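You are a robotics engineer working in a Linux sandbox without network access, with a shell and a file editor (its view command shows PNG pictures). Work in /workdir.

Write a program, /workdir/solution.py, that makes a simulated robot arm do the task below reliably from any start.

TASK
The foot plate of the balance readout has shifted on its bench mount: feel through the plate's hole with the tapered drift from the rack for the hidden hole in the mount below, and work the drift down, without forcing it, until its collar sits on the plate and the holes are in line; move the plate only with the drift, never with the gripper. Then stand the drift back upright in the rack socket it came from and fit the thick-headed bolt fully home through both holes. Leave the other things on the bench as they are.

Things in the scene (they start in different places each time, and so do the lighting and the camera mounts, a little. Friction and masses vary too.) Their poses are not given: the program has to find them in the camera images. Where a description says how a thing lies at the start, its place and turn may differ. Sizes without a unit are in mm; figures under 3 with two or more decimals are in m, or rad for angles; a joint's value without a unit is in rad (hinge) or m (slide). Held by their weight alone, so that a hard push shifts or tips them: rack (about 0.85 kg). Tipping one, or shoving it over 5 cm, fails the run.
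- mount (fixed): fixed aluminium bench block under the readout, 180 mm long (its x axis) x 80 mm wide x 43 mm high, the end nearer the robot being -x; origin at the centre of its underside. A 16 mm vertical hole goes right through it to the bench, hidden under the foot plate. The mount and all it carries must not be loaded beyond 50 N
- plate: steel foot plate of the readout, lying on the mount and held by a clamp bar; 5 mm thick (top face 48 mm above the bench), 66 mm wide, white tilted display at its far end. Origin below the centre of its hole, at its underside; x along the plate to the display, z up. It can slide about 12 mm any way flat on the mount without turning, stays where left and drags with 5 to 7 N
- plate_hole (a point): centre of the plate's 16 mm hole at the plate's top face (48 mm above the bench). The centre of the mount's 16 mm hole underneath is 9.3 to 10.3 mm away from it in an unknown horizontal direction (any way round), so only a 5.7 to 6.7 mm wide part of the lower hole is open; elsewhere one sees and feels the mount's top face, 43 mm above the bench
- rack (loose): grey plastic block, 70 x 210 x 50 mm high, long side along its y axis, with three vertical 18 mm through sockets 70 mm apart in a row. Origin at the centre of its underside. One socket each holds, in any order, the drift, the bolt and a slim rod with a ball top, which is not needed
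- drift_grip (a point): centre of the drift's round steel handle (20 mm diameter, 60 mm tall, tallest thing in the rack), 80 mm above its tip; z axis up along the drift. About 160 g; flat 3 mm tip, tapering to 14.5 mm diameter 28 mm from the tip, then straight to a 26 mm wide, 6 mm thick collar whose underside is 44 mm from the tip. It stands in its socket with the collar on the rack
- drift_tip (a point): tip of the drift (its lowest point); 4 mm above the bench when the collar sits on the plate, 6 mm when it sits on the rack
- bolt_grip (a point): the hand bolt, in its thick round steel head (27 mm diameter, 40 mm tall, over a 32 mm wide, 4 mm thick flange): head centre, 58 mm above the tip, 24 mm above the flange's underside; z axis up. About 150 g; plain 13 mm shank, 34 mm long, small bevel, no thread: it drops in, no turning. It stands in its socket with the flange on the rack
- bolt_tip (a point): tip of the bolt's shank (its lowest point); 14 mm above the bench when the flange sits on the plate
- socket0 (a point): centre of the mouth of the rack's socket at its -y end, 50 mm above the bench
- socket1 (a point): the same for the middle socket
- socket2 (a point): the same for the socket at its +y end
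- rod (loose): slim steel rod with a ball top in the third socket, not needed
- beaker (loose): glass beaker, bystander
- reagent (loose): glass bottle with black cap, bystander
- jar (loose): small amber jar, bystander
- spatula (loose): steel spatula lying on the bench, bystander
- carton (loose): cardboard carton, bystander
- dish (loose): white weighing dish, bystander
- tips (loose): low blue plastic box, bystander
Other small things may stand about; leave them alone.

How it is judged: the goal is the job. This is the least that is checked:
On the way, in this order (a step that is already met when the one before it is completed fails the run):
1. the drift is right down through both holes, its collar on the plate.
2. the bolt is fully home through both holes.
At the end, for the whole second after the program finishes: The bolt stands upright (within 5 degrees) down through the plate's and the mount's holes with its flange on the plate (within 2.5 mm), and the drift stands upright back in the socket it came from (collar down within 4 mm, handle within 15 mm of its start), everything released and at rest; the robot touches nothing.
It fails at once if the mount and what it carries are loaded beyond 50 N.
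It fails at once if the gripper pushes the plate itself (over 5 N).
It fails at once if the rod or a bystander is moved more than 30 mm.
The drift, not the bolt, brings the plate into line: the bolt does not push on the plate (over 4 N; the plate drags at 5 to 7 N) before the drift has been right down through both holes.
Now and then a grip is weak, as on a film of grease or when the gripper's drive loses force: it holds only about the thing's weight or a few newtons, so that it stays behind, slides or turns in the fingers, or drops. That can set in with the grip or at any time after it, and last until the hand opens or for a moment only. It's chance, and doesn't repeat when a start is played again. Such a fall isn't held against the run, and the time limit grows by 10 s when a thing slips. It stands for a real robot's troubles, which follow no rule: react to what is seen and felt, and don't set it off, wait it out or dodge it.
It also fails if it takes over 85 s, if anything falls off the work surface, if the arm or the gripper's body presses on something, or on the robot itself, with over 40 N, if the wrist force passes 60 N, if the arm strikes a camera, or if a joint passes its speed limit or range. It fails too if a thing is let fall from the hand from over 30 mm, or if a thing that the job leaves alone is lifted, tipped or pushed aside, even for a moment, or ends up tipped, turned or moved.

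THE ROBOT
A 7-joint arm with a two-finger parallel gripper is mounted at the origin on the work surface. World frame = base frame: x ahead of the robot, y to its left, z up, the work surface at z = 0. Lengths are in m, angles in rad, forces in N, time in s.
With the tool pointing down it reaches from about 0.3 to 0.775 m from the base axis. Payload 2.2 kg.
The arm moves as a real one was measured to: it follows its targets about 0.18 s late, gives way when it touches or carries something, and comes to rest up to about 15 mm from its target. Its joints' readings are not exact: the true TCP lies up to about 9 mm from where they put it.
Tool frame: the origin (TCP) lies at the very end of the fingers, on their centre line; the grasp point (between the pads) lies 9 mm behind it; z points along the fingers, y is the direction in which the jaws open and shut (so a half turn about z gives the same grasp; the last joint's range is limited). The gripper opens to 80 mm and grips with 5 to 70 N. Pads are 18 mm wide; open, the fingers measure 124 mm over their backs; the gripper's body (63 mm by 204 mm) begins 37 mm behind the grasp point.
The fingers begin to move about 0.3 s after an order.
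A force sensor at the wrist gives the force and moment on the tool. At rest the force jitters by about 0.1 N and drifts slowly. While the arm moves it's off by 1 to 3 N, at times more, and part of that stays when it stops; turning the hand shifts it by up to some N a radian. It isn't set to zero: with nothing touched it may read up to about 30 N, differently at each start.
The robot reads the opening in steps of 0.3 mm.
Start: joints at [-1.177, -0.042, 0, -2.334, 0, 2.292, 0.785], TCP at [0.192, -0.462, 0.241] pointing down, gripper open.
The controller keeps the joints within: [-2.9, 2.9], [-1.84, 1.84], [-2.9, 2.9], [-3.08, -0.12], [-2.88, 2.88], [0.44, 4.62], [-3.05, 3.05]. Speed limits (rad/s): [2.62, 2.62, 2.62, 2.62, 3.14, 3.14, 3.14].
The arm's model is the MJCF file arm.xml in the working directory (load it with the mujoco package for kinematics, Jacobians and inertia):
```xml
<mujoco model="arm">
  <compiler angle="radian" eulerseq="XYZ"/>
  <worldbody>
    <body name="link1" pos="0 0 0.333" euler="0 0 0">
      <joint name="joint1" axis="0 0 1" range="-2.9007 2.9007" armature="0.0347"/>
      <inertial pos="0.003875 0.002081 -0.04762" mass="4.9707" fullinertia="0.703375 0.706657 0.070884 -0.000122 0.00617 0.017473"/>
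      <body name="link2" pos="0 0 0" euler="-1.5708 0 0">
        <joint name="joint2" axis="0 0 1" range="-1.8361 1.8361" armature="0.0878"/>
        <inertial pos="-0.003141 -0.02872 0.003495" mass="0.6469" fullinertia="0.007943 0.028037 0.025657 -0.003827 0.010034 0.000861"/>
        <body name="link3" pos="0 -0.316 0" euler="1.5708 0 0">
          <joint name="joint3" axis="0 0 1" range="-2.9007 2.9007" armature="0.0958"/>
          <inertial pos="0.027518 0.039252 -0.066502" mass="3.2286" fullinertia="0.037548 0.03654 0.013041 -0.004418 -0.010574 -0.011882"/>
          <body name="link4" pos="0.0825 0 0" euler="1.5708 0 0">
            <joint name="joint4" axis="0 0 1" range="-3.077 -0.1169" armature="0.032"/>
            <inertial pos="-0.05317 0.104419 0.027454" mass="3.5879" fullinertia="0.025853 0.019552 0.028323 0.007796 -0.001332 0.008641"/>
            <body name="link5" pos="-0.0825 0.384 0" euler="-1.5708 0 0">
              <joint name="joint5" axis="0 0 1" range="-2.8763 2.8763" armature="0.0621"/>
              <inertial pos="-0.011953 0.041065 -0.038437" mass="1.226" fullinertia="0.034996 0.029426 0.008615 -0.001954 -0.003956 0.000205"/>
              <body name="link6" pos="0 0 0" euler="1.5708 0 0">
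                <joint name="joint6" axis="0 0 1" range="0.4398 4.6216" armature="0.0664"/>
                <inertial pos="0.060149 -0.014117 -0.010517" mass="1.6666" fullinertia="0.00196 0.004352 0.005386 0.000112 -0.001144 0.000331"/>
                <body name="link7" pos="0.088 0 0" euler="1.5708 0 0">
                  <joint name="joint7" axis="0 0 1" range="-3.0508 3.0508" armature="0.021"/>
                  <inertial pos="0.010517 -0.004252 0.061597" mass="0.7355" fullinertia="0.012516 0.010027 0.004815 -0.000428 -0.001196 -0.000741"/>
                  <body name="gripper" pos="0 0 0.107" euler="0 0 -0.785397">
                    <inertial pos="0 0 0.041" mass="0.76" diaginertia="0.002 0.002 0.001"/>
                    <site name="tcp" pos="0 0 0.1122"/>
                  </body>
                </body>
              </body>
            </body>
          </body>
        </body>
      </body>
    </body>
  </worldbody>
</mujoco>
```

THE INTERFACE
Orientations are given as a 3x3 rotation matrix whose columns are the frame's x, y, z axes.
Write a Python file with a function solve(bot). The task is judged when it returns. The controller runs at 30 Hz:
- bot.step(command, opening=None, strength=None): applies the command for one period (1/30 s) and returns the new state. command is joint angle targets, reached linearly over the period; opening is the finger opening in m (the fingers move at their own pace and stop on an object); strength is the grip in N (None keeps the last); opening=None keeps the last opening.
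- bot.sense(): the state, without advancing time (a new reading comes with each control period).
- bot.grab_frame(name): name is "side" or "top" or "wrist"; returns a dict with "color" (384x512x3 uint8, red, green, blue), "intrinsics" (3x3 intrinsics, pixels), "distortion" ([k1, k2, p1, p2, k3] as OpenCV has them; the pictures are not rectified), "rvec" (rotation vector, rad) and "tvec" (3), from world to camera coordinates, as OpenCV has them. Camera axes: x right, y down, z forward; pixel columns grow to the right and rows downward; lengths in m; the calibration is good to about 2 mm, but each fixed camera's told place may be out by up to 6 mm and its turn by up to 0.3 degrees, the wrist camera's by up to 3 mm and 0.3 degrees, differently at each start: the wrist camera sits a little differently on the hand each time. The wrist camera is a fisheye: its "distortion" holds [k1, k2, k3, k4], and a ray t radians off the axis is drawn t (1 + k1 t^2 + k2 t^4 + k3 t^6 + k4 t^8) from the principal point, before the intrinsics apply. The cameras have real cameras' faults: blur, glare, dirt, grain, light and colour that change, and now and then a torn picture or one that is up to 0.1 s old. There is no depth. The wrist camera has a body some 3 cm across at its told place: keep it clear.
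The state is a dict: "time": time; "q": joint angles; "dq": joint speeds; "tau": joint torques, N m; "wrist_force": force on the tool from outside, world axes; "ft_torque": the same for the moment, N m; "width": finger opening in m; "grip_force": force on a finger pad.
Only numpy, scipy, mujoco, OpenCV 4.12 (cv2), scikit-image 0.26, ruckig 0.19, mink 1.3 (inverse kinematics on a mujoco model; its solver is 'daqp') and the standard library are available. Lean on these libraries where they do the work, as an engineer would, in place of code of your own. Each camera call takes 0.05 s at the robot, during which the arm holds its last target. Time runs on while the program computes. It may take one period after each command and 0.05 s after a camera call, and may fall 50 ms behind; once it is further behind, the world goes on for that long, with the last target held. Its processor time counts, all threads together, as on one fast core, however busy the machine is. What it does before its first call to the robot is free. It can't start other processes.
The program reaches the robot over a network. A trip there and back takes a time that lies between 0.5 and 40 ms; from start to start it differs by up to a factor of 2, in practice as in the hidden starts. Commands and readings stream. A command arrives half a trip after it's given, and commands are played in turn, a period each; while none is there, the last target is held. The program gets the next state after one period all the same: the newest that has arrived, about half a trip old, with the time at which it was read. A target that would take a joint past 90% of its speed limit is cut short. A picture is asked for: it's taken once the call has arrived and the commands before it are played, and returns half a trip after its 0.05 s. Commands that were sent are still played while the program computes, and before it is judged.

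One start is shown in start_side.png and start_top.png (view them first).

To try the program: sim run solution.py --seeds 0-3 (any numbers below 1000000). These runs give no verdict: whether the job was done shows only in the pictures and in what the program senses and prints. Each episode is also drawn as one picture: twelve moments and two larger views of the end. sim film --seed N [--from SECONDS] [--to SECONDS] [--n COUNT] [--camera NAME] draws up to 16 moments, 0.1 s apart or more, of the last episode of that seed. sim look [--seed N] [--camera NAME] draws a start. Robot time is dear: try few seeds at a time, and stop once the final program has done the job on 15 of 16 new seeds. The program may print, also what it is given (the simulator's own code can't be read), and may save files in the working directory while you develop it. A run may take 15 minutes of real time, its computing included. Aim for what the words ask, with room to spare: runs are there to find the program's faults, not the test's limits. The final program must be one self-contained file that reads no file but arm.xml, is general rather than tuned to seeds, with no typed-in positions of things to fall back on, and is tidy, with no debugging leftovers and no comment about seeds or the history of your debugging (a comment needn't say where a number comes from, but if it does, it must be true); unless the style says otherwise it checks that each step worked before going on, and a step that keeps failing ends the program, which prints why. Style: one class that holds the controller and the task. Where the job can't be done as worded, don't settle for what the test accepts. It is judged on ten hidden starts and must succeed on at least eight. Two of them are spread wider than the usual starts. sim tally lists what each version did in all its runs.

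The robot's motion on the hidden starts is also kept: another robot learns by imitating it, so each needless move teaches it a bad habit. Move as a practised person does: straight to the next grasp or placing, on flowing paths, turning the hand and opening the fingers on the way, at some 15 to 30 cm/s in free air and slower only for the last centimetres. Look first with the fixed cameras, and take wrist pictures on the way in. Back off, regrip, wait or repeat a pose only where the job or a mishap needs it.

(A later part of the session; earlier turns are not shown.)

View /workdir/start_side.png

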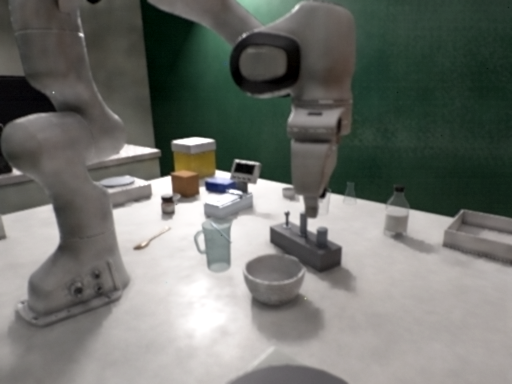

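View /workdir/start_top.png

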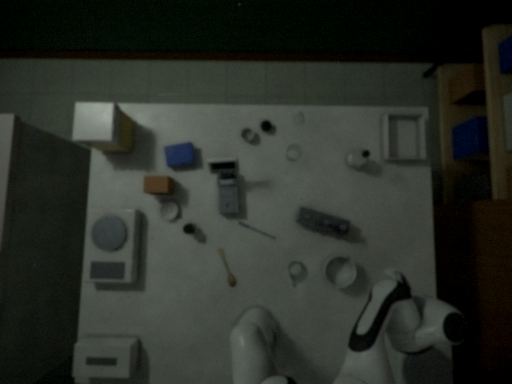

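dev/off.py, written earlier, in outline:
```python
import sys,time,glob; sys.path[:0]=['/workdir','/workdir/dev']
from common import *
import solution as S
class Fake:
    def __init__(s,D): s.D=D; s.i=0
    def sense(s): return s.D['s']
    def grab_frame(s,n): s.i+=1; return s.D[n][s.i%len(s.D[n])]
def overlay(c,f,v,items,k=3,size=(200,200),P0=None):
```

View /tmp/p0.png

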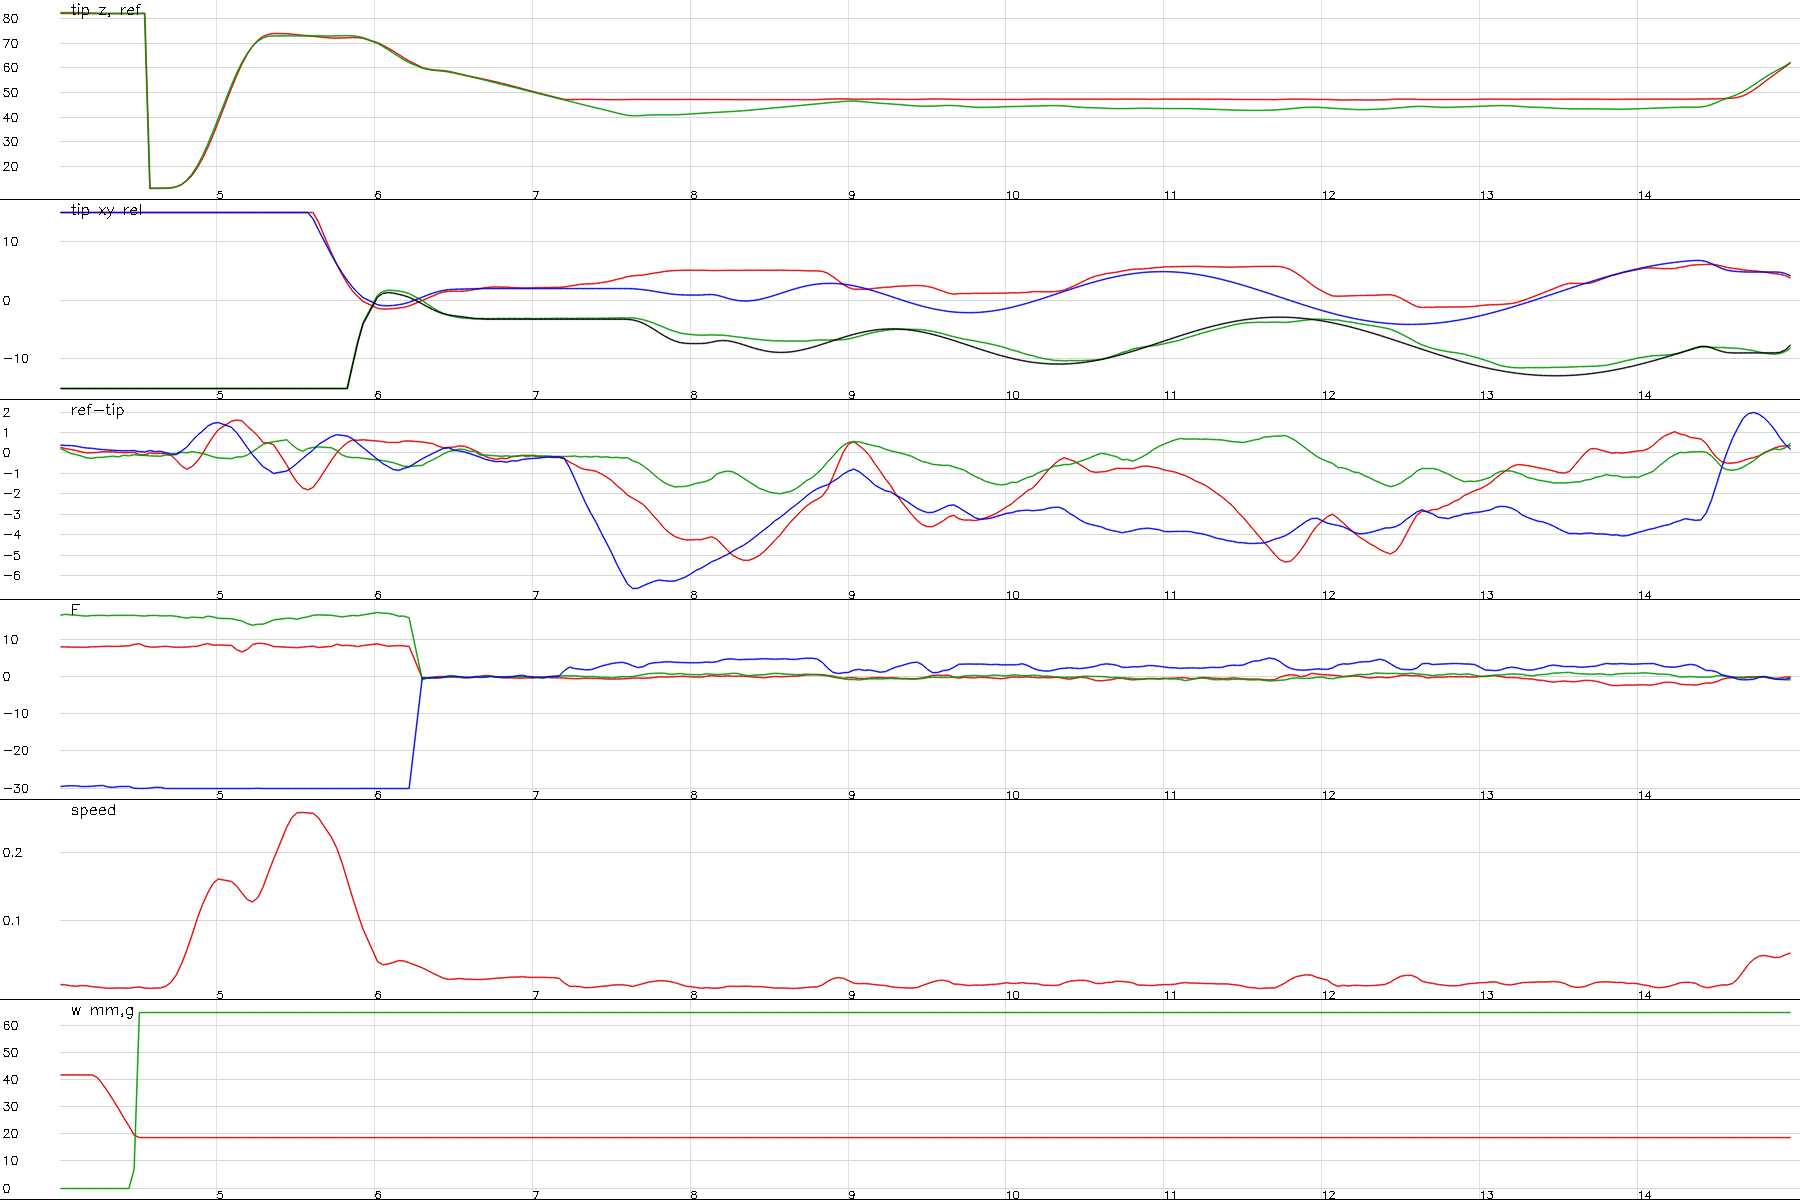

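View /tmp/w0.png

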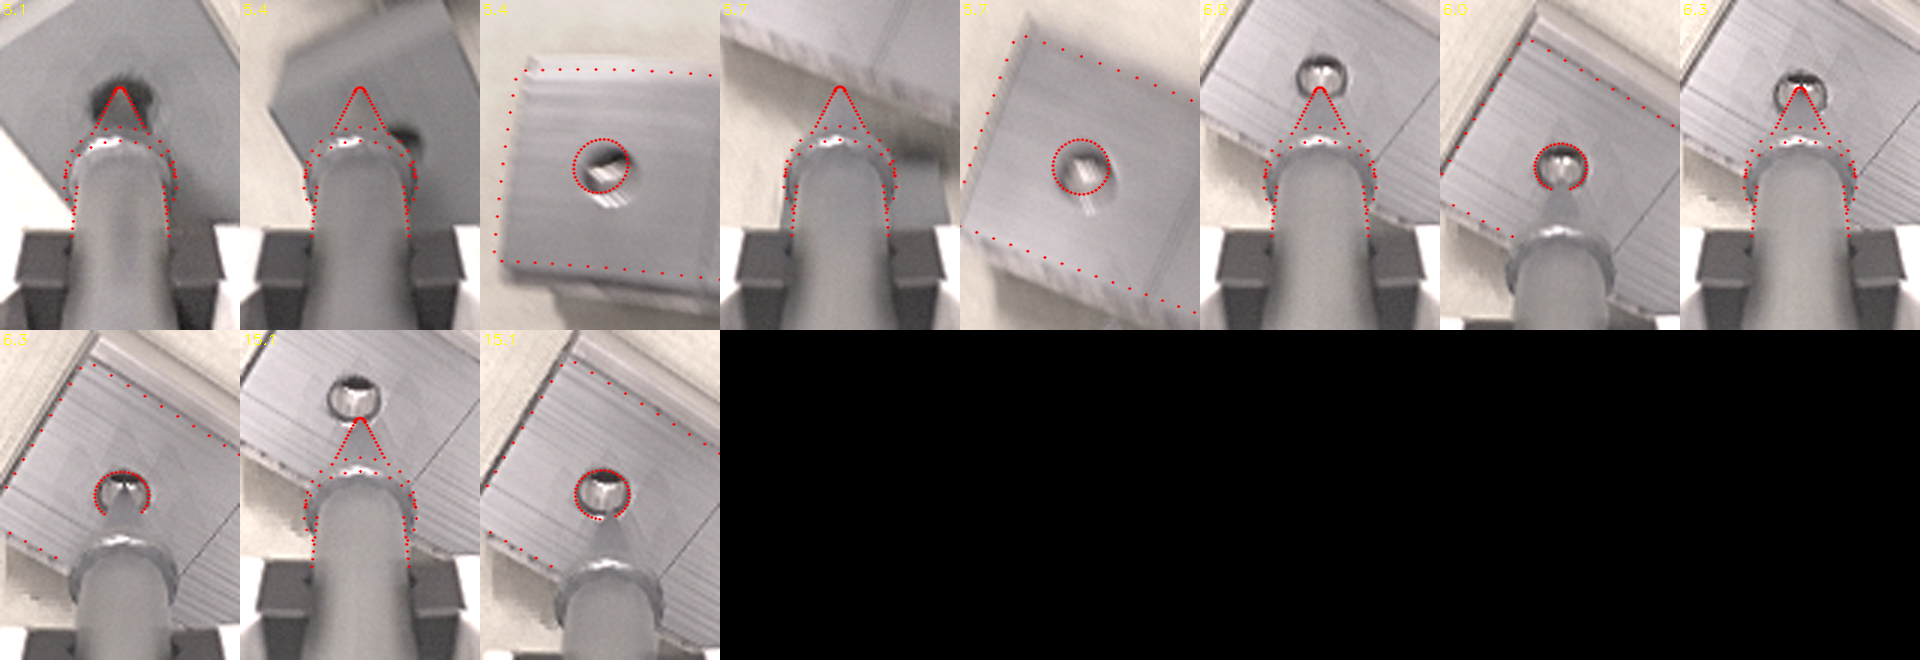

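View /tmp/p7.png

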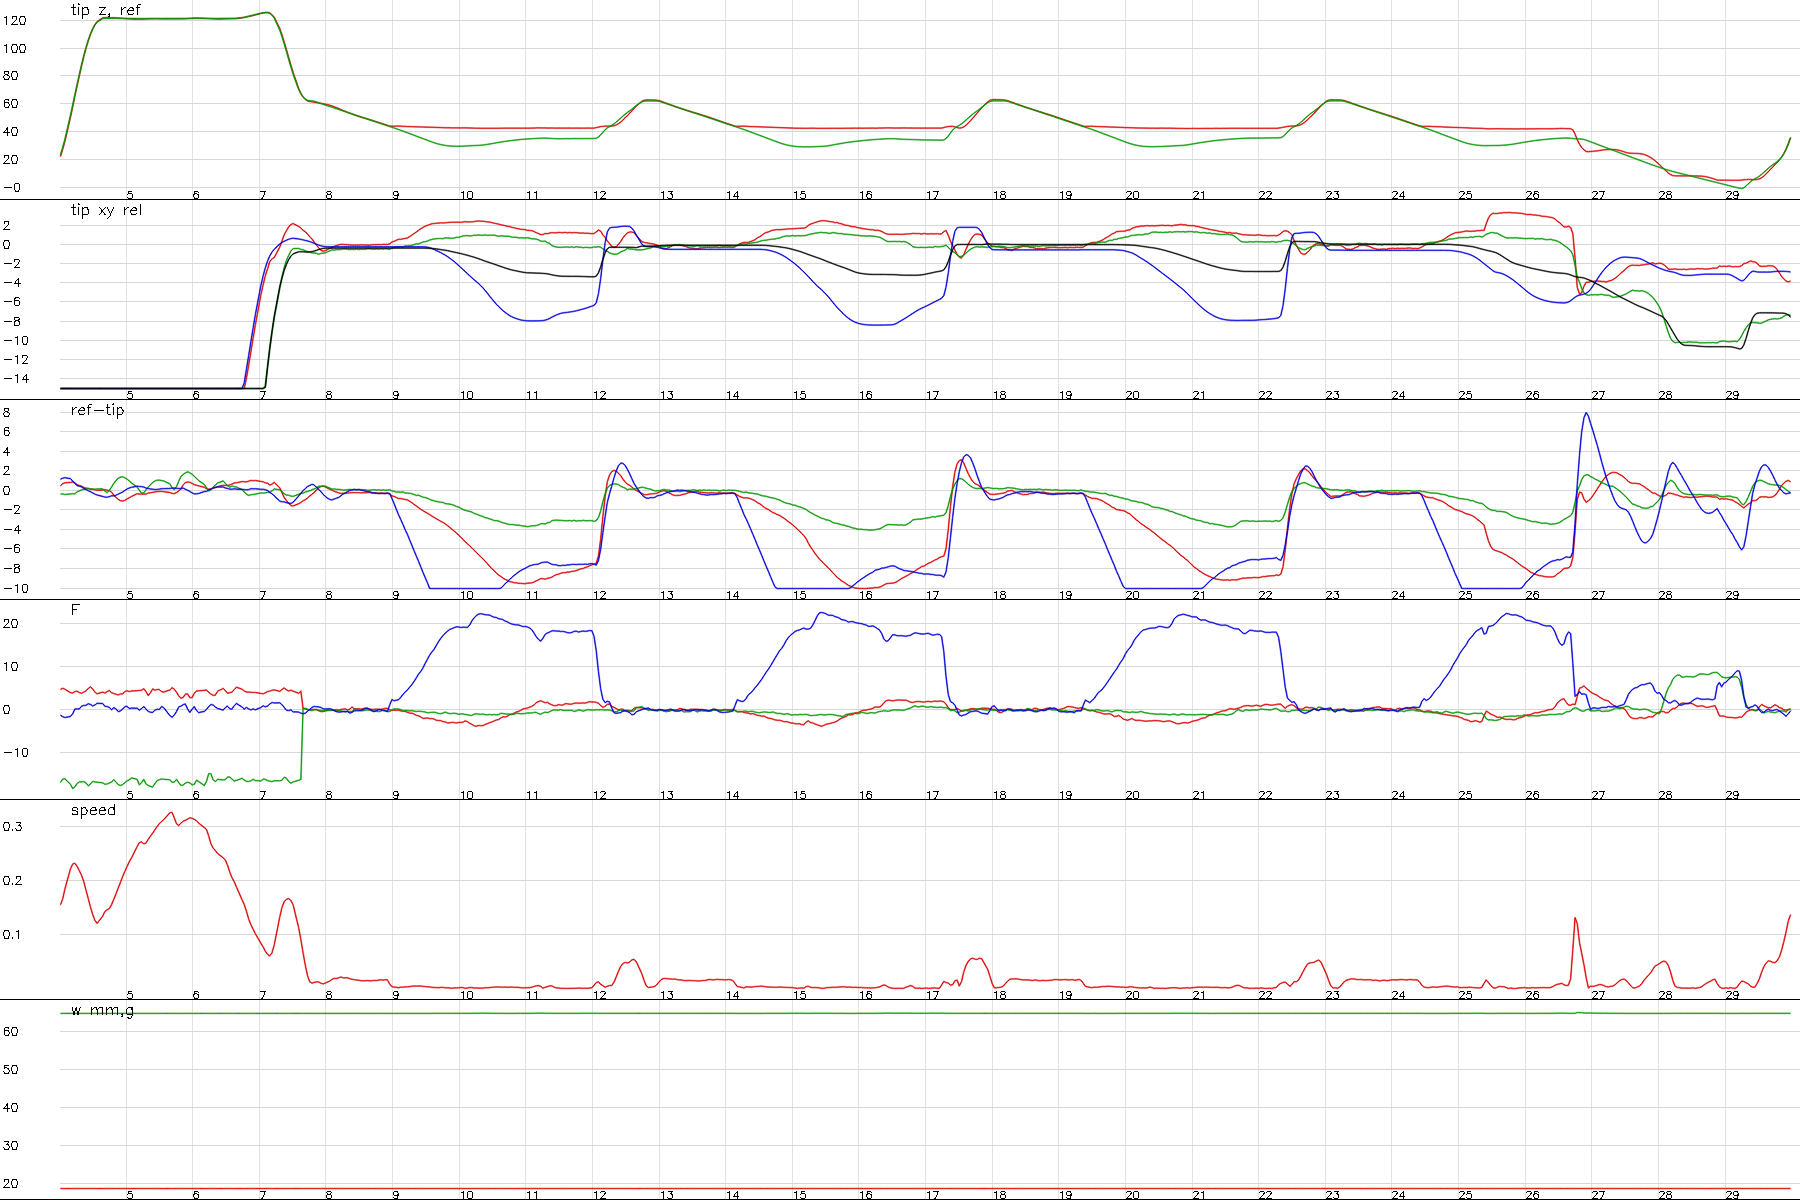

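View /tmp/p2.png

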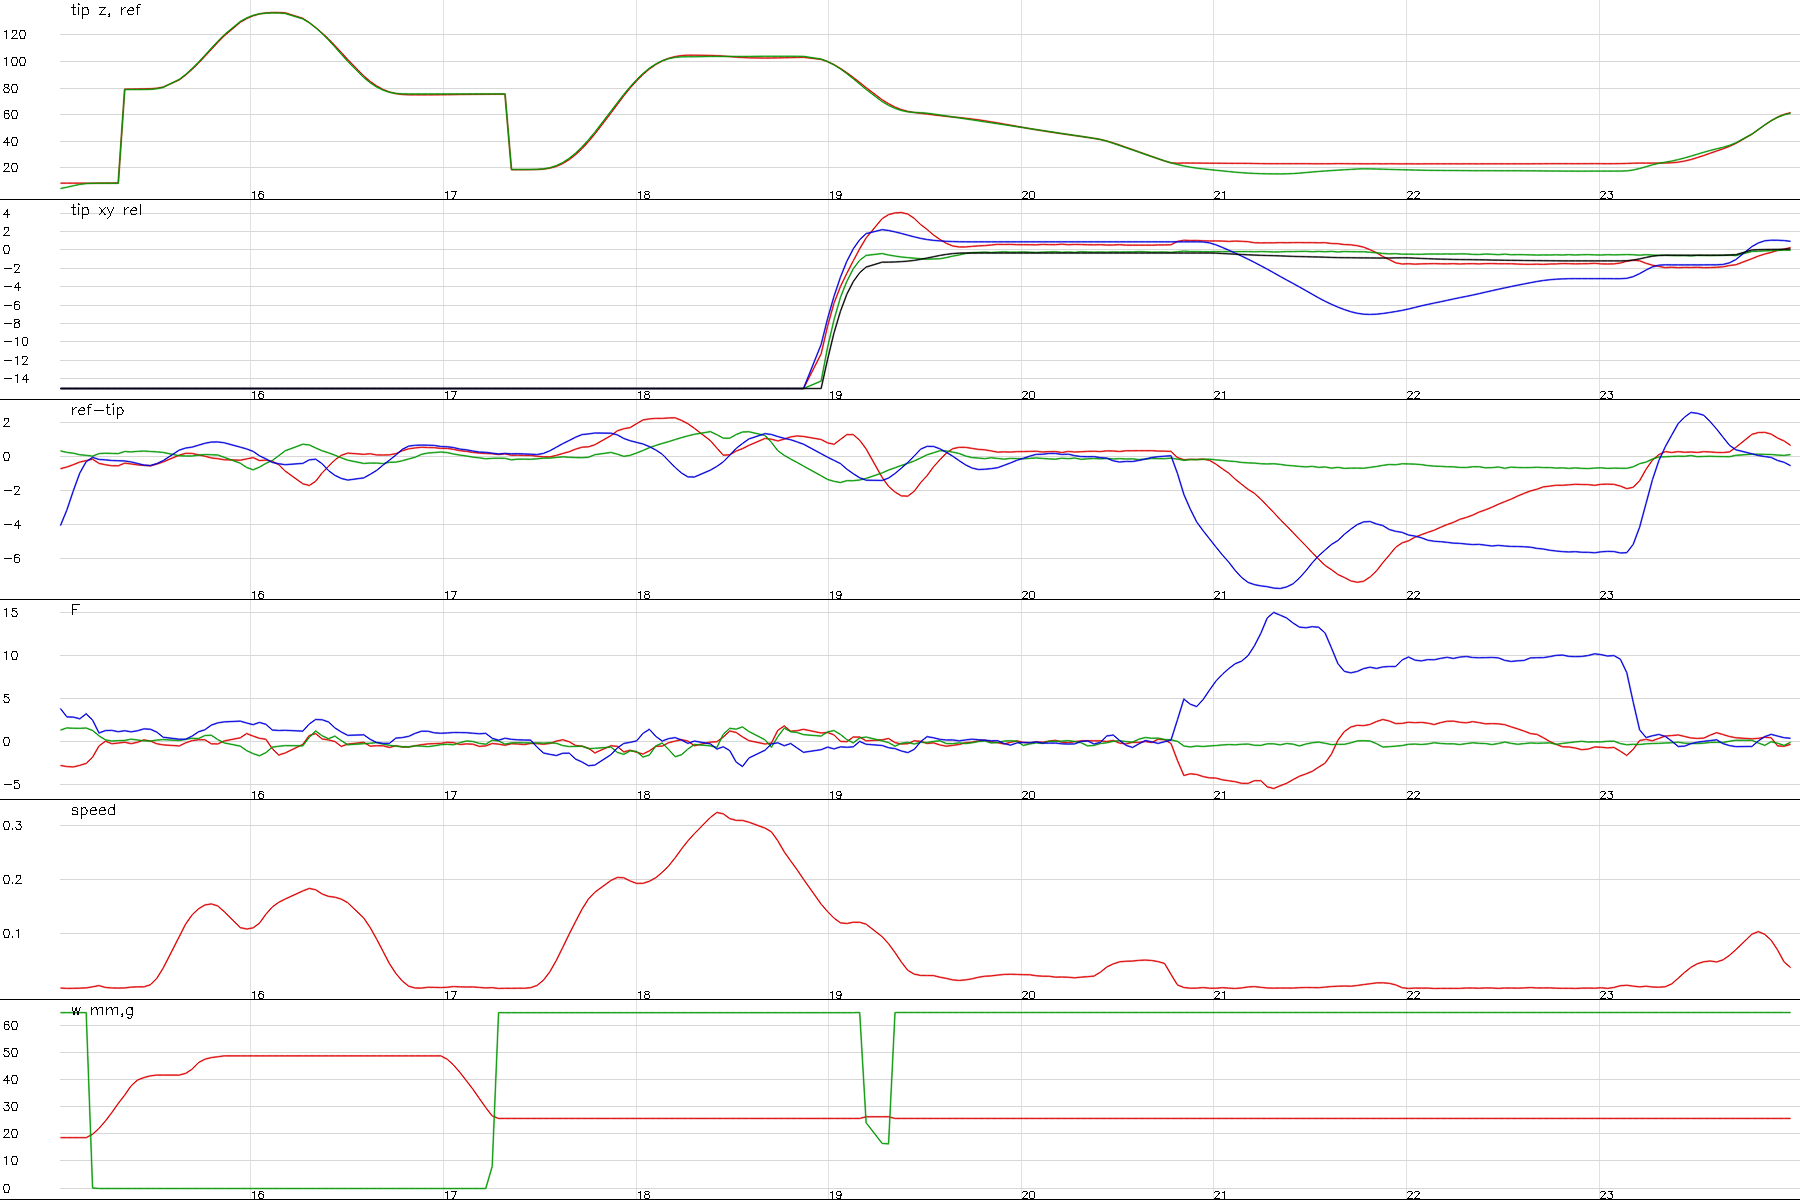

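```bash
cd /workdir; cat > dev/bundle.py <<'E'
from off import *
from scipy.optimize import least_squares
from types import SimpleNamespace as NS
import copy
def corr(c,v,model,pose):
    axes=S.about_z(pose[3]); E=model((v.eye-pose[:3])@axes); out=[]
    P=E[:,:3]@axes.T+pose[:3]; uv=c.project(v,P); t=c.project(v,P+1e-4*E[:,3:6]@axes.T)-uv; n=t[:,::-1]*[-1,1]/np.linalg.norm(t,axis=1,keepdims=True)
    k=(uv>6).all(1)&(uv<[505,377]).all(1)&~c.behind_hand(v,P); E,uv,n=E[k],uv[k],n[k]
    o=np.arange(-2,2.01,.1); pr=c.contrast(v,S.SHARP,uv+o[:,None,None]*n,n,E[:,6]>0); i=pr.argmax(0); g=(i>0)&(i<40)&(pr.max(0)>.45)
    return E[g,:3],(uv+o[i,None]*n)[g],n[g]
for s in map(int,sys.argv[1:]):
    D=pickle.load(open(f'/workdir/data/r{s}.pkl','rb')); c=S.PlateFitter(Fake({'s':D['frames'][0][1]})); c.mount=D['mount']
    flies=[e for e in D['ev'] if e[0]=='fly']; seat=[e for e in D['ev'] if e[0] in('sink','pick') and e[3] is not False]
    print('seed',s,'felt',[(e[0],round(1e3*np.hypot(*e[4][:2])),round(1e3*e[4][2],1)) for e in seat])
    for e in flies[:8]:
        F=[f for f in D['fits'] if f['k']!='grip' and e[1]<f['t']<=e[2]+.01 and f['seen'] is not None]
        if len(F)<3: continue
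        obs=[]
        for f in F:
            _,st,fr=D['frames'][f['i']]; c.bot=Fake({'s':st,'wrist':[fr]}); c.state=st; c.held=f['held']; v=c.wrist_view()
            obs.append((v,)+corr(c,v,S.rack_edges if f['k']=='rack' else S.plate_edges,f['seen']))
        x0=F[-1]['pose']; rad=S.heading(np.arctan2(e[4][1],e[4][0])); tan=np.cross([0,0,1],rad)
        def res(x):
            r=[]; R=cv2.Rodrigues(x[4]*rad+x[5]*tan)[0]
            for j,(v,P,uv,n) in enumerate(obs):
                Rm=cv2.Rodrigues(v.twist[3:]*x[6+j])[0]@R
                w=copy.copy(v); pv=v.hand[0]; w.axes=Rm@v.axes; w.eye=pv+Rm@(v.eye-pv)+v.twist[:3]*x[6+j]
                r.append(((c.project(w,P@S.about_z(x[3]).T+x[:3])-uv)*n).sum(1))
            return np.r_[np.concatenate(r),x[6:]/.01]
        r=least_squares(res,np.r_[x0,0,0,np.zeros(len(obs))],loss='soft_l1',f_scale=.3,x_scale=.001)
        print('  ',F[0]['k'],'az %4.0f r %.2f'%(np.degrees(np.arctan2(rad[1],rad[0])),np.hypot(*e[4][:2])),'z4 %.1f z6 %.1f'%(x0[2]*1e3,r.x[2]*1e3),'roll,pitch mrad',np.round(r.x[4:6]*1e3,1),'dt ms',np.round(r.x[6:]*1e3),'rms %.2f'%np.median(np.abs(r.fun)))
E
python dev/bundle.py 0 1 2 3 4 5 6 7 8
```

```text
seed 0 felt [('pick', 623, np.float64(11.3))]
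   rack az  -10 r 0.62 z4 55.3 z6 55.2 roll,pitch mrad [11.1  8.8] dt ms [ 8.  5.  4.  1. -2.] rms 0.23
   plate az    4 r 0.58 z4 49.2 z6 49.8 roll,pitch mrad [  5.1 -18.1] dt ms [-3. -5. -1. -1.] rms 0.43
seed 1 felt [('pick', 693, np.float64(8.3)), ('sink', 651, np.float64(6.1)), ('sink', 694, np.float64(8.2)), ('pick', 630, np.float64(20.8)), ('sink', 653, np.float64(19.0))]
   rack az  -29 r 0.69 z4 52.3 z6 55.8 roll,pitch mrad [25.6  8. ] dt ms [-5. -1. -2.  2.] rms 0.28
   plate az   11 r 0.66 z4 52.1 z6 51.5 roll,pitch mrad [17.2  4.8] dt ms [-2.  4. 10.] rms 0.53
   rack az  -29 r 0.69 z4 53.9 z6 55.5 roll,pitch mrad [22.5  4.7] dt ms [ 4. -4. -4.  2.] rms 0.33
   rack az  -18 r 0.63 z4 54.8 z6 55.8 roll,pitch mrad [17.8  4.9] dt ms [-2.  1. -2.  0. -8.] rms 0.31
   plate az   10 r 0.65 z4 52.1 z6 52.7 roll,pitch mrad [10.5 -1.7] dt ms [ 0. -2.  2.] rms 0.60
seed 2 felt [('pick', 527, np.float64(8.5)), ('sink', 634, np.float64(7.5)), ('sink', 528, np.float64(8.7)), ('pick', 487, np.float64(18.9))]
   rack az  -24 r 0.53 z4 52.5 z6 53.4 roll,pitch mrad [16.  11.5] dt ms [ 4.  3. -2.  0.] rms 0.25
   plate az    7 r 0.63 z4 52.1 z6 52.9 roll,pitch mrad [-11.6 -10.1] dt ms [-10.  -4.   7. -28.] rms 0.47
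   rack az  -24 r 0.53 z4 52.9 z6 53.9 roll,pitch mrad [ 5.4 16.3] dt ms [10.  1. -7. -4.] rms 0.18
   rack az  -17 r 0.49 z4 52.9 z6 53.4 roll,pitch mrad [11.3 15.3] dt ms [ 0. -2.  1. -7.] rms 0.20
   plate az    7 r 0.64 z4 52.0 z6 52.5 roll,pitch mrad [5.1 2.2] dt ms [-1. -4.  0.] rms 0.61
seed 3 felt [('pick', 697, np.float64(9.7)), ('sink', 555, np.float64(8.1)), ('sink', 698, np.float64(9.3)), ('pick', 608, np.float64(20.6)), ('sink', 563, np.float64(18.3))]
   rack az  -36 r 0.70 z4 53.7 z6 55.3 roll,pitch mrad [19.7 10.5] dt ms [ 2.  2. -3. -2.] rms 0.20
   plate az    9 r 0.57 z4 50.2 z6 50.7 roll,pitch mrad [13.7  0.1] dt ms [ 5.  1. -3. 22.] rms 0.43
   rack az  -36 r 0.70 z4 54.6 z6 54.7 roll,pitch mrad [13.2  1.5] dt ms [ 2. -1. -2. -0.] rms 0.26
   rack az  -26 r 0.61 z4 54.6 z6 55.2 roll,pitch mrad [19.5 13.6] dt ms [ 0. -2.  0.  6. -0.] rms 0.18
   plate az    9 r 0.56 z4 52.3 z6 52.4 roll,pitch mrad [9.5 4.7] dt ms [-2.  9.  2. -3.] rms 0.43
seed 4 felt [('pick', 595, np.float64(9.1)), ('sink', 656, np.float64(7.8)), ('sink', 597, np.float64(9.1)), ('pick', 651, np.float64(19.5)), ('sink', 655, np.float64(17.9))]
   rack az  -33 r 0.60 z4 53.1 z6 53.3 roll,pitch mrad [15.8  4.1] dt ms [ 3.  2. -2.  1.] rms 0.28
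   plate az    3 r 0.65 z4 52.3 z6 53.6 roll,pitch mrad [ -1.2 -13.7] dt ms [ 4.  8.  3. -2.] rms 0.49
   rack az  -33 r 0.60 z4 53.5 z6 53.9 roll,pitch mrad [11.1 15.8] dt ms [ 5.  3. -1.  0.] rms 0.15
   rack az  -37 r 0.65 z4 53.5 z6 54.4 roll,pitch mrad [17.8 20.5] dt ms [ 1. -3. -3. -2.] rms 0.29
   plate az    3 r 0.66 z4 52.8 z6 52.4 roll,pitch mrad [10.4  4.4] dt ms [5. 1. 4. 4.] rms 0.57
seed 5 felt [('pick', 664, np.float64(9.0))]
   rack az  -47 r 0.66 z4 53.0 z6 55.1 roll,pitch mrad [22.8  5.7] dt ms [-1. -3. -7. -9.] rms 0.31
   plate az   20 r 0.60 z4 50.8 z6 52.1 roll,pitch mrad [-4.8 -5.4] dt ms [ 0. -2.  2. -2.] rms 0.54
seed 6 felt [('pick', 681, np.float64(10.2)), ('sink', 634, np.float64(7.7)), ('sink', 683, np.float64(10.5)), ('pick', 680, np.float64(21.8)), ('sink', 637, np.float64(18.5))]
   rack az  -27 r 0.68 z4 54.2 z6 54.3 roll,pitch mrad [15.7 16.6] dt ms [  4.   5.   6. -21.] rms 0.27
   plate az   -3 r 0.64 z4 52.5 z6 54.2 roll,pitch mrad [  4.6 -17.7] dt ms [-6. -0.  2.] rms 0.59
   rack az  -27 r 0.68 z4 55.8 z6 56.8 roll,pitch mrad [4.8 5.8] dt ms [ 2. -3. -5.] rms 0.20
   rack az  -21 r 0.68 z4 55.8 z6 55.7 roll,pitch mrad [8.2 8. ] dt ms [-10.  -5.   2. -15.] rms 0.26
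   plate az   -3 r 0.64 z4 52.0 z6 52.6 roll,pitch mrad [ 1.  -9.9] dt ms [-8.  7. 13.] rms 0.53
seed 7 felt [('pick', 606, np.float64(7.6)), ('sink', 602, np.float64(5.4)), ('sink', 607, np.float64(7.5)), ('pick', 522, np.float64(19.4)), ('sink', 605, np.float64(18.2))]
   rack az  -41 r 0.61 z4 51.6 z6 54.4 roll,pitch mrad [23.8  6.5] dt ms [-4. -4. -5. -4.] rms 0.37
   plate az   22 r 0.61 z4 52.5 z6 52.5 roll,pitch mrad [ 5.  -1.3] dt ms [2. 3. 5. 2. 3.] rms 0.60
   rack az  -41 r 0.61 z4 53.3 z6 53.6 roll,pitch mrad [ 0.6 11.1] dt ms [-2. -1.  0. -2.] rms 0.25
   rack az  -29 r 0.52 z4 53.4 z6 54.3 roll,pitch mrad [15.  14.4] dt ms [-2. -4.  0. -1. -7.] rms 0.24
   plate az   21 r 0.60 z4 52.8 z6 54.6 roll,pitch mrad [-11.2 -11. ] dt ms [ 3.  9.  4. -2.] rms 0.57
seed 8 felt [('pick', 601, np.float64(10.4)), ('sink', 528, np.float64(6.6)), ('sink', 602, np.float64(9.5)), ('pick', 566, np.float64(21.0)), ('sink', 531, np.float64(18.8))]
   rack az  -34 r 0.60 z4 54.4 z6 57.4 roll,pitch mrad [25.2 12.5] dt ms [ -6.  -6.  -7. -18.] rms 0.29
   plate az    9 r 0.54 z4 50.2 z6 52.1 roll,pitch mrad [ 7.1 -5.1] dt ms [-6.  6.  7.  6.] rms 0.50
   rack az  -34 r 0.60 z4 55.7 z6 56.1 roll,pitch mrad [10.9  7.3] dt ms [ -1.  -5. -10. -12.] rms 0.27
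   rack az  -20 r 0.57 z4 55.0 z6 55.0 roll,pitch mrad [13.4 12.3] dt ms [ -5.   0.   2.   4. -12.] rms 0.28
   plate az    9 r 0.53 z4 50.8 z6 51.6 roll,pitch mrad [8.5 0.7] dt ms [6. 6. 9.] rms 0.47
```

```bash
cd /workdir; cat > dev/calib.py <<'E'
import sys
seeds=list(map(int,sys.argv[1:])); sys.argv=sys.argv[:1]
from bundle import *
import scipy.sparse as sp
def grav(q):
    d.qpos[:]=q; d.qvel[:]=0; mujoco.mj_forward(m,d); return d.qfrc_bias.copy()
obs=[]; things={}; x0=[]
names='q1 q2 q3 q4 q5 q6 q7 c2 c4 sx0 sz0 sx1 sz1 sh ring ph pf rw rl'.split(); G=len(names)
x0=[0.]*G; sig=[.001,.02,.02,.02,.02,.02,.02,.0005,.0005]+[.003]*10
def add(v,s): i=len(x0); x0.extend(v); sig.extend(s); return np.arange(i,len(x0))
runs={}
for s in seeds:
    D=pickle.load(open(f'/workdir/data/r{s}.pkl','rb')); c=S.PlateFitter(Fake({'s':D['frames'][0][1]})); c.mount=D['mount']
    ri=runs[s]=add([0]*13,[1e-5]+[.003]*6+[.002]*3+[.0004]*3)
    for n,e in enumerate([e for e in D['ev'] if e[0]=='fly'][:5]):
        F=[f for f in D['fits'] if f['k']!='grip' and e[1]<f['t']<=e[2]+.01 and f['seen'] is not None]
        if len(F)<3: continue
        key=(s,'rack') if F[0]['k']=='rack' else (s,n)
        if key not in things: things[key]=add(F[-1]['pose'][[0,1,3]],[1,1,1])
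        for f in F:
            _,st,fr=D['frames'][f['i']]; c.bot=Fake({'s':st,'wrist':[fr]}); c.state=st; c.held=f['held']; v=c.wrist_view()
            if np.linalg.norm(v.twist[:3])>.23: continue
            P,uv,nn=corr(c,v,S.rack_edges if f['k']=='rack' else S.plate_edges,f['seen'])
            B=np.zeros((len(P),3,10))
            if f['k']=='rack': B[:,0,8]=np.sign(P[:,0])*(abs(P[:,0])>.0349); B[:,1,9]=np.sign(P[:,1])*(abs(P[:,1])>.1049)
            else:
                sc=P[:,2]>.01; u=(P[:,2]-P[sc,2].min())/np.ptp(P[sc,2]) if sc.sum()>5 else 0*P[:,2]; r=np.hypot(P[:,0],P[:,1]); rg=r<.01
                u=(P[:,2]-SCR[1])/(SCR[3]-SCR[1]) if (SCR:=[.1351,.0726,.16,.1095]) else 0
                B[:,0,0]=B[:,2,1]=sc*(1-u); B[:,0,2]=B[:,2,3]=sc*u; B[:,1,4]=sc*np.sign(P[:,1])*(abs(P[:,1])>.045); B[:,:2,5]=rg[:,None]*P[:,:2]/r[:,None]
                B[:,1,6]=~sc*(abs(P[:,1])>.0325)*np.sign(P[:,1]); B[:,0,7]=-1.*(P[:,0]<-.0335)
            obs.append(NS(v=v,P=P,uv=uv,n=nn,B=B,st=st,g=grav(st['q']),ri=ri,ti=things[key],di=add([0],[.012]),z=.05 if f['k']=='rack' else .048,mount=c.mount,k=f['k'],s=s))
x0=np.array(x0); sig=np.array(sig)
def one(o,x):
    q=o.st['q']+o.st['dq']*x[o.di]+x[:7]+x[o.ri[:7]]; q[1]-=x[7]*o.g[1]; q[3]-=x[8]*o.g[3]
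    p,R=fk(q); R=R*[1,-1,-1]; R2=R@cv2.Rodrigues(x[o.ri[7:10]])[0]; w=copy.copy(o.v); w.eye=p+R2@(o.mount.eye+x[o.ri[10:]]); w.axes=R2@o.mount.axes; t=x[o.ti]
    return ((c.project(w,(o.P+o.B@x[9:G])@S.about_z(t[2]).T+[t[0],t[1],o.z])-o.uv)*o.n).sum(1)
x=x0.copy()
for it in range(6):
    A=np.diag(1/sig**2); b=-(x-x0)/sig**2; R={'rack':[],'plate':[]}
    for o in obs:
        r=one(o,x); idx=np.r_[np.arange(G),o.ri,o.ti,o.di]; J=[]
        for i in idx: y=x.copy(); y[i]+=1e-6; J.append((one(o,y)-r)/1e-6)
        J=np.array(J).T; w=1/(1+(r/(3 if it<2 else .5))**2)/1.0**2; A[np.ix_(idx,idx)]+=J.T*w@J; b[idx]-=J.T@(w*r); R[o.k]+=list(r)
    x+=np.linalg.solve(A,b)
print({k:np.median(np.abs(v)) for k,v in R.items()}); sd=np.sqrt(np.diag(np.linalg.inv(A)))
for n,a,b in zip(names,x,sd): print(n,'%.3f +- %.3f'%(a*1e3,b*1e3))
for s,ri in runs.items(): print(s,np.round(x[ri]*1e3,1))
print(np.round([x[o.di][0]*1e3 for o in obs]))
E
time python dev/calib.py 0 1 2 3 4 5 6 7 8
```

```text
{'rack': np.float64(0.21755937881187598), 'plate': np.float64(0.31825782324311935)}
q1 -0.000 +- 1.000
q2 -0.359 +- 3.483
q3 3.104 +- 2.549
q4 -2.603 +- 3.557
q5 13.997 +- 1.461
q6 -7.579 +- 2.509
q7 -20.139 +- 1.762
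c2 0.056 +- 0.046
c4 0.276 +- 0.128
sx0 1.383 +- 0.361
sz0 -2.238 +- 0.366
sx1 -2.048 +- 0.468
sz1 -2.238 +- 0.375
sh -0.653 +- 0.126
ring -0.446 +- 0.042
ph -0.130 +- 0.084
pf 0.148 +- 0.104
rw -0.029 +- 0.066
rl -0.447 +- 0.186
0 [-0.  -0.1  1.   0.6  1.6  2.4  4.3 -1.3  0.2 -1.9  0.2  0.1  0. ]
1 [-0.   0.7  0.2  0.9 -0.3 -0.4 -2.4  0.3 -0.8  1.1  0.1 -0.1  0. ]
2 [-0.  -1.1 -0.1 -0.3  0.6 -2.   1.9  0.7  0.4 -0.8  0.2 -0.1  0. ]
3 [-0.  -0.8  1.9 -0.7 -0.9 -0.7 -1.4 -0.7 -1.1  0.6  0.1  0.  -0.1]
4 [-0.   0.1 -0.8  0.8 -1.  -0.5 -0.9  0.1 -0.9  0.4  0.4  0.1  0.1]
5 [-0.  -0.3 -0.6  0.  -0.2  1.3 -1.9 -1.4 -1.7  0.9  0.5  0.1  0.1]
6 [-0.  -0.  -0.3 -0.4 -1.1 -0.4 -0.8  0.5  0.1  0.4  0.   0.  -0. ]
7 [-0.   0.9  0.1 -0.9  2.5  1.   1.2 -1.  -2.7 -0.5  0.5  0.1  0. ]
8 [-0.   0.5 -1.3 -0.2 -0.7 -0.8 -0.4  0.5 -2.   0.2  0.5  0.1 -0. ]
[ -2.   2.  10.  -5.   2.  -3.  -1.  -5.  -1.  -3.  -8.  -9.   1.  -4.  -3. -25. -33.  -0.  -6.  -2.   5.  13. -28.   9.  -1.   1.  -2.  -1.  10.   2.   6.
   2.  -0.   1.  -2.  -6.  -1.  -4.  -4.  -2.   8.  -1.  -2.   5.  -0. -29.   1.   1.  -4.   6.   1.   2.   3.  -1.   4.   3.  -1.  -2.  -5.   1.   3.   4.
  -2.  -2.  -1.  -1.  -2.  10.  -1. -30.  -3.   2.  -3.  -2.  -1.  -4.   3.  -4.   2. -80.  -5.  -9.   1.  -0.  -3.  -1.   0.  -0.   9.   1.   2.  -6.   2.
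  -2.  -3.  -6.  -2.   4.  -1.   2.   2.]
/workdir/dev/calib.py:27: RuntimeWarning: divide by zero encountered in divide
  sc=P[:,2]>.01; u=(P[:,2]-P[sc,2].min())/np.ptp(P[sc,2]) if sc.sum()>5 else 0*P[:,2]; r=np.hypot(P[:,0],P[:,1]); rg=r<.01
/workdir/dev/calib.py:27: RuntimeWarning: invalid value encountered in divide
  sc=P[:,2]>.01; u=(P[:,2]-P[sc,2].min())/np.ptp(P[sc,2]) if sc.sum()>5 else 0*P[:,2]; r=np.hypot(P[:,0],P[:,1]); rg=r<.01

real	0m2.980s
user	0m3.548s
sys	0m0.318s
```

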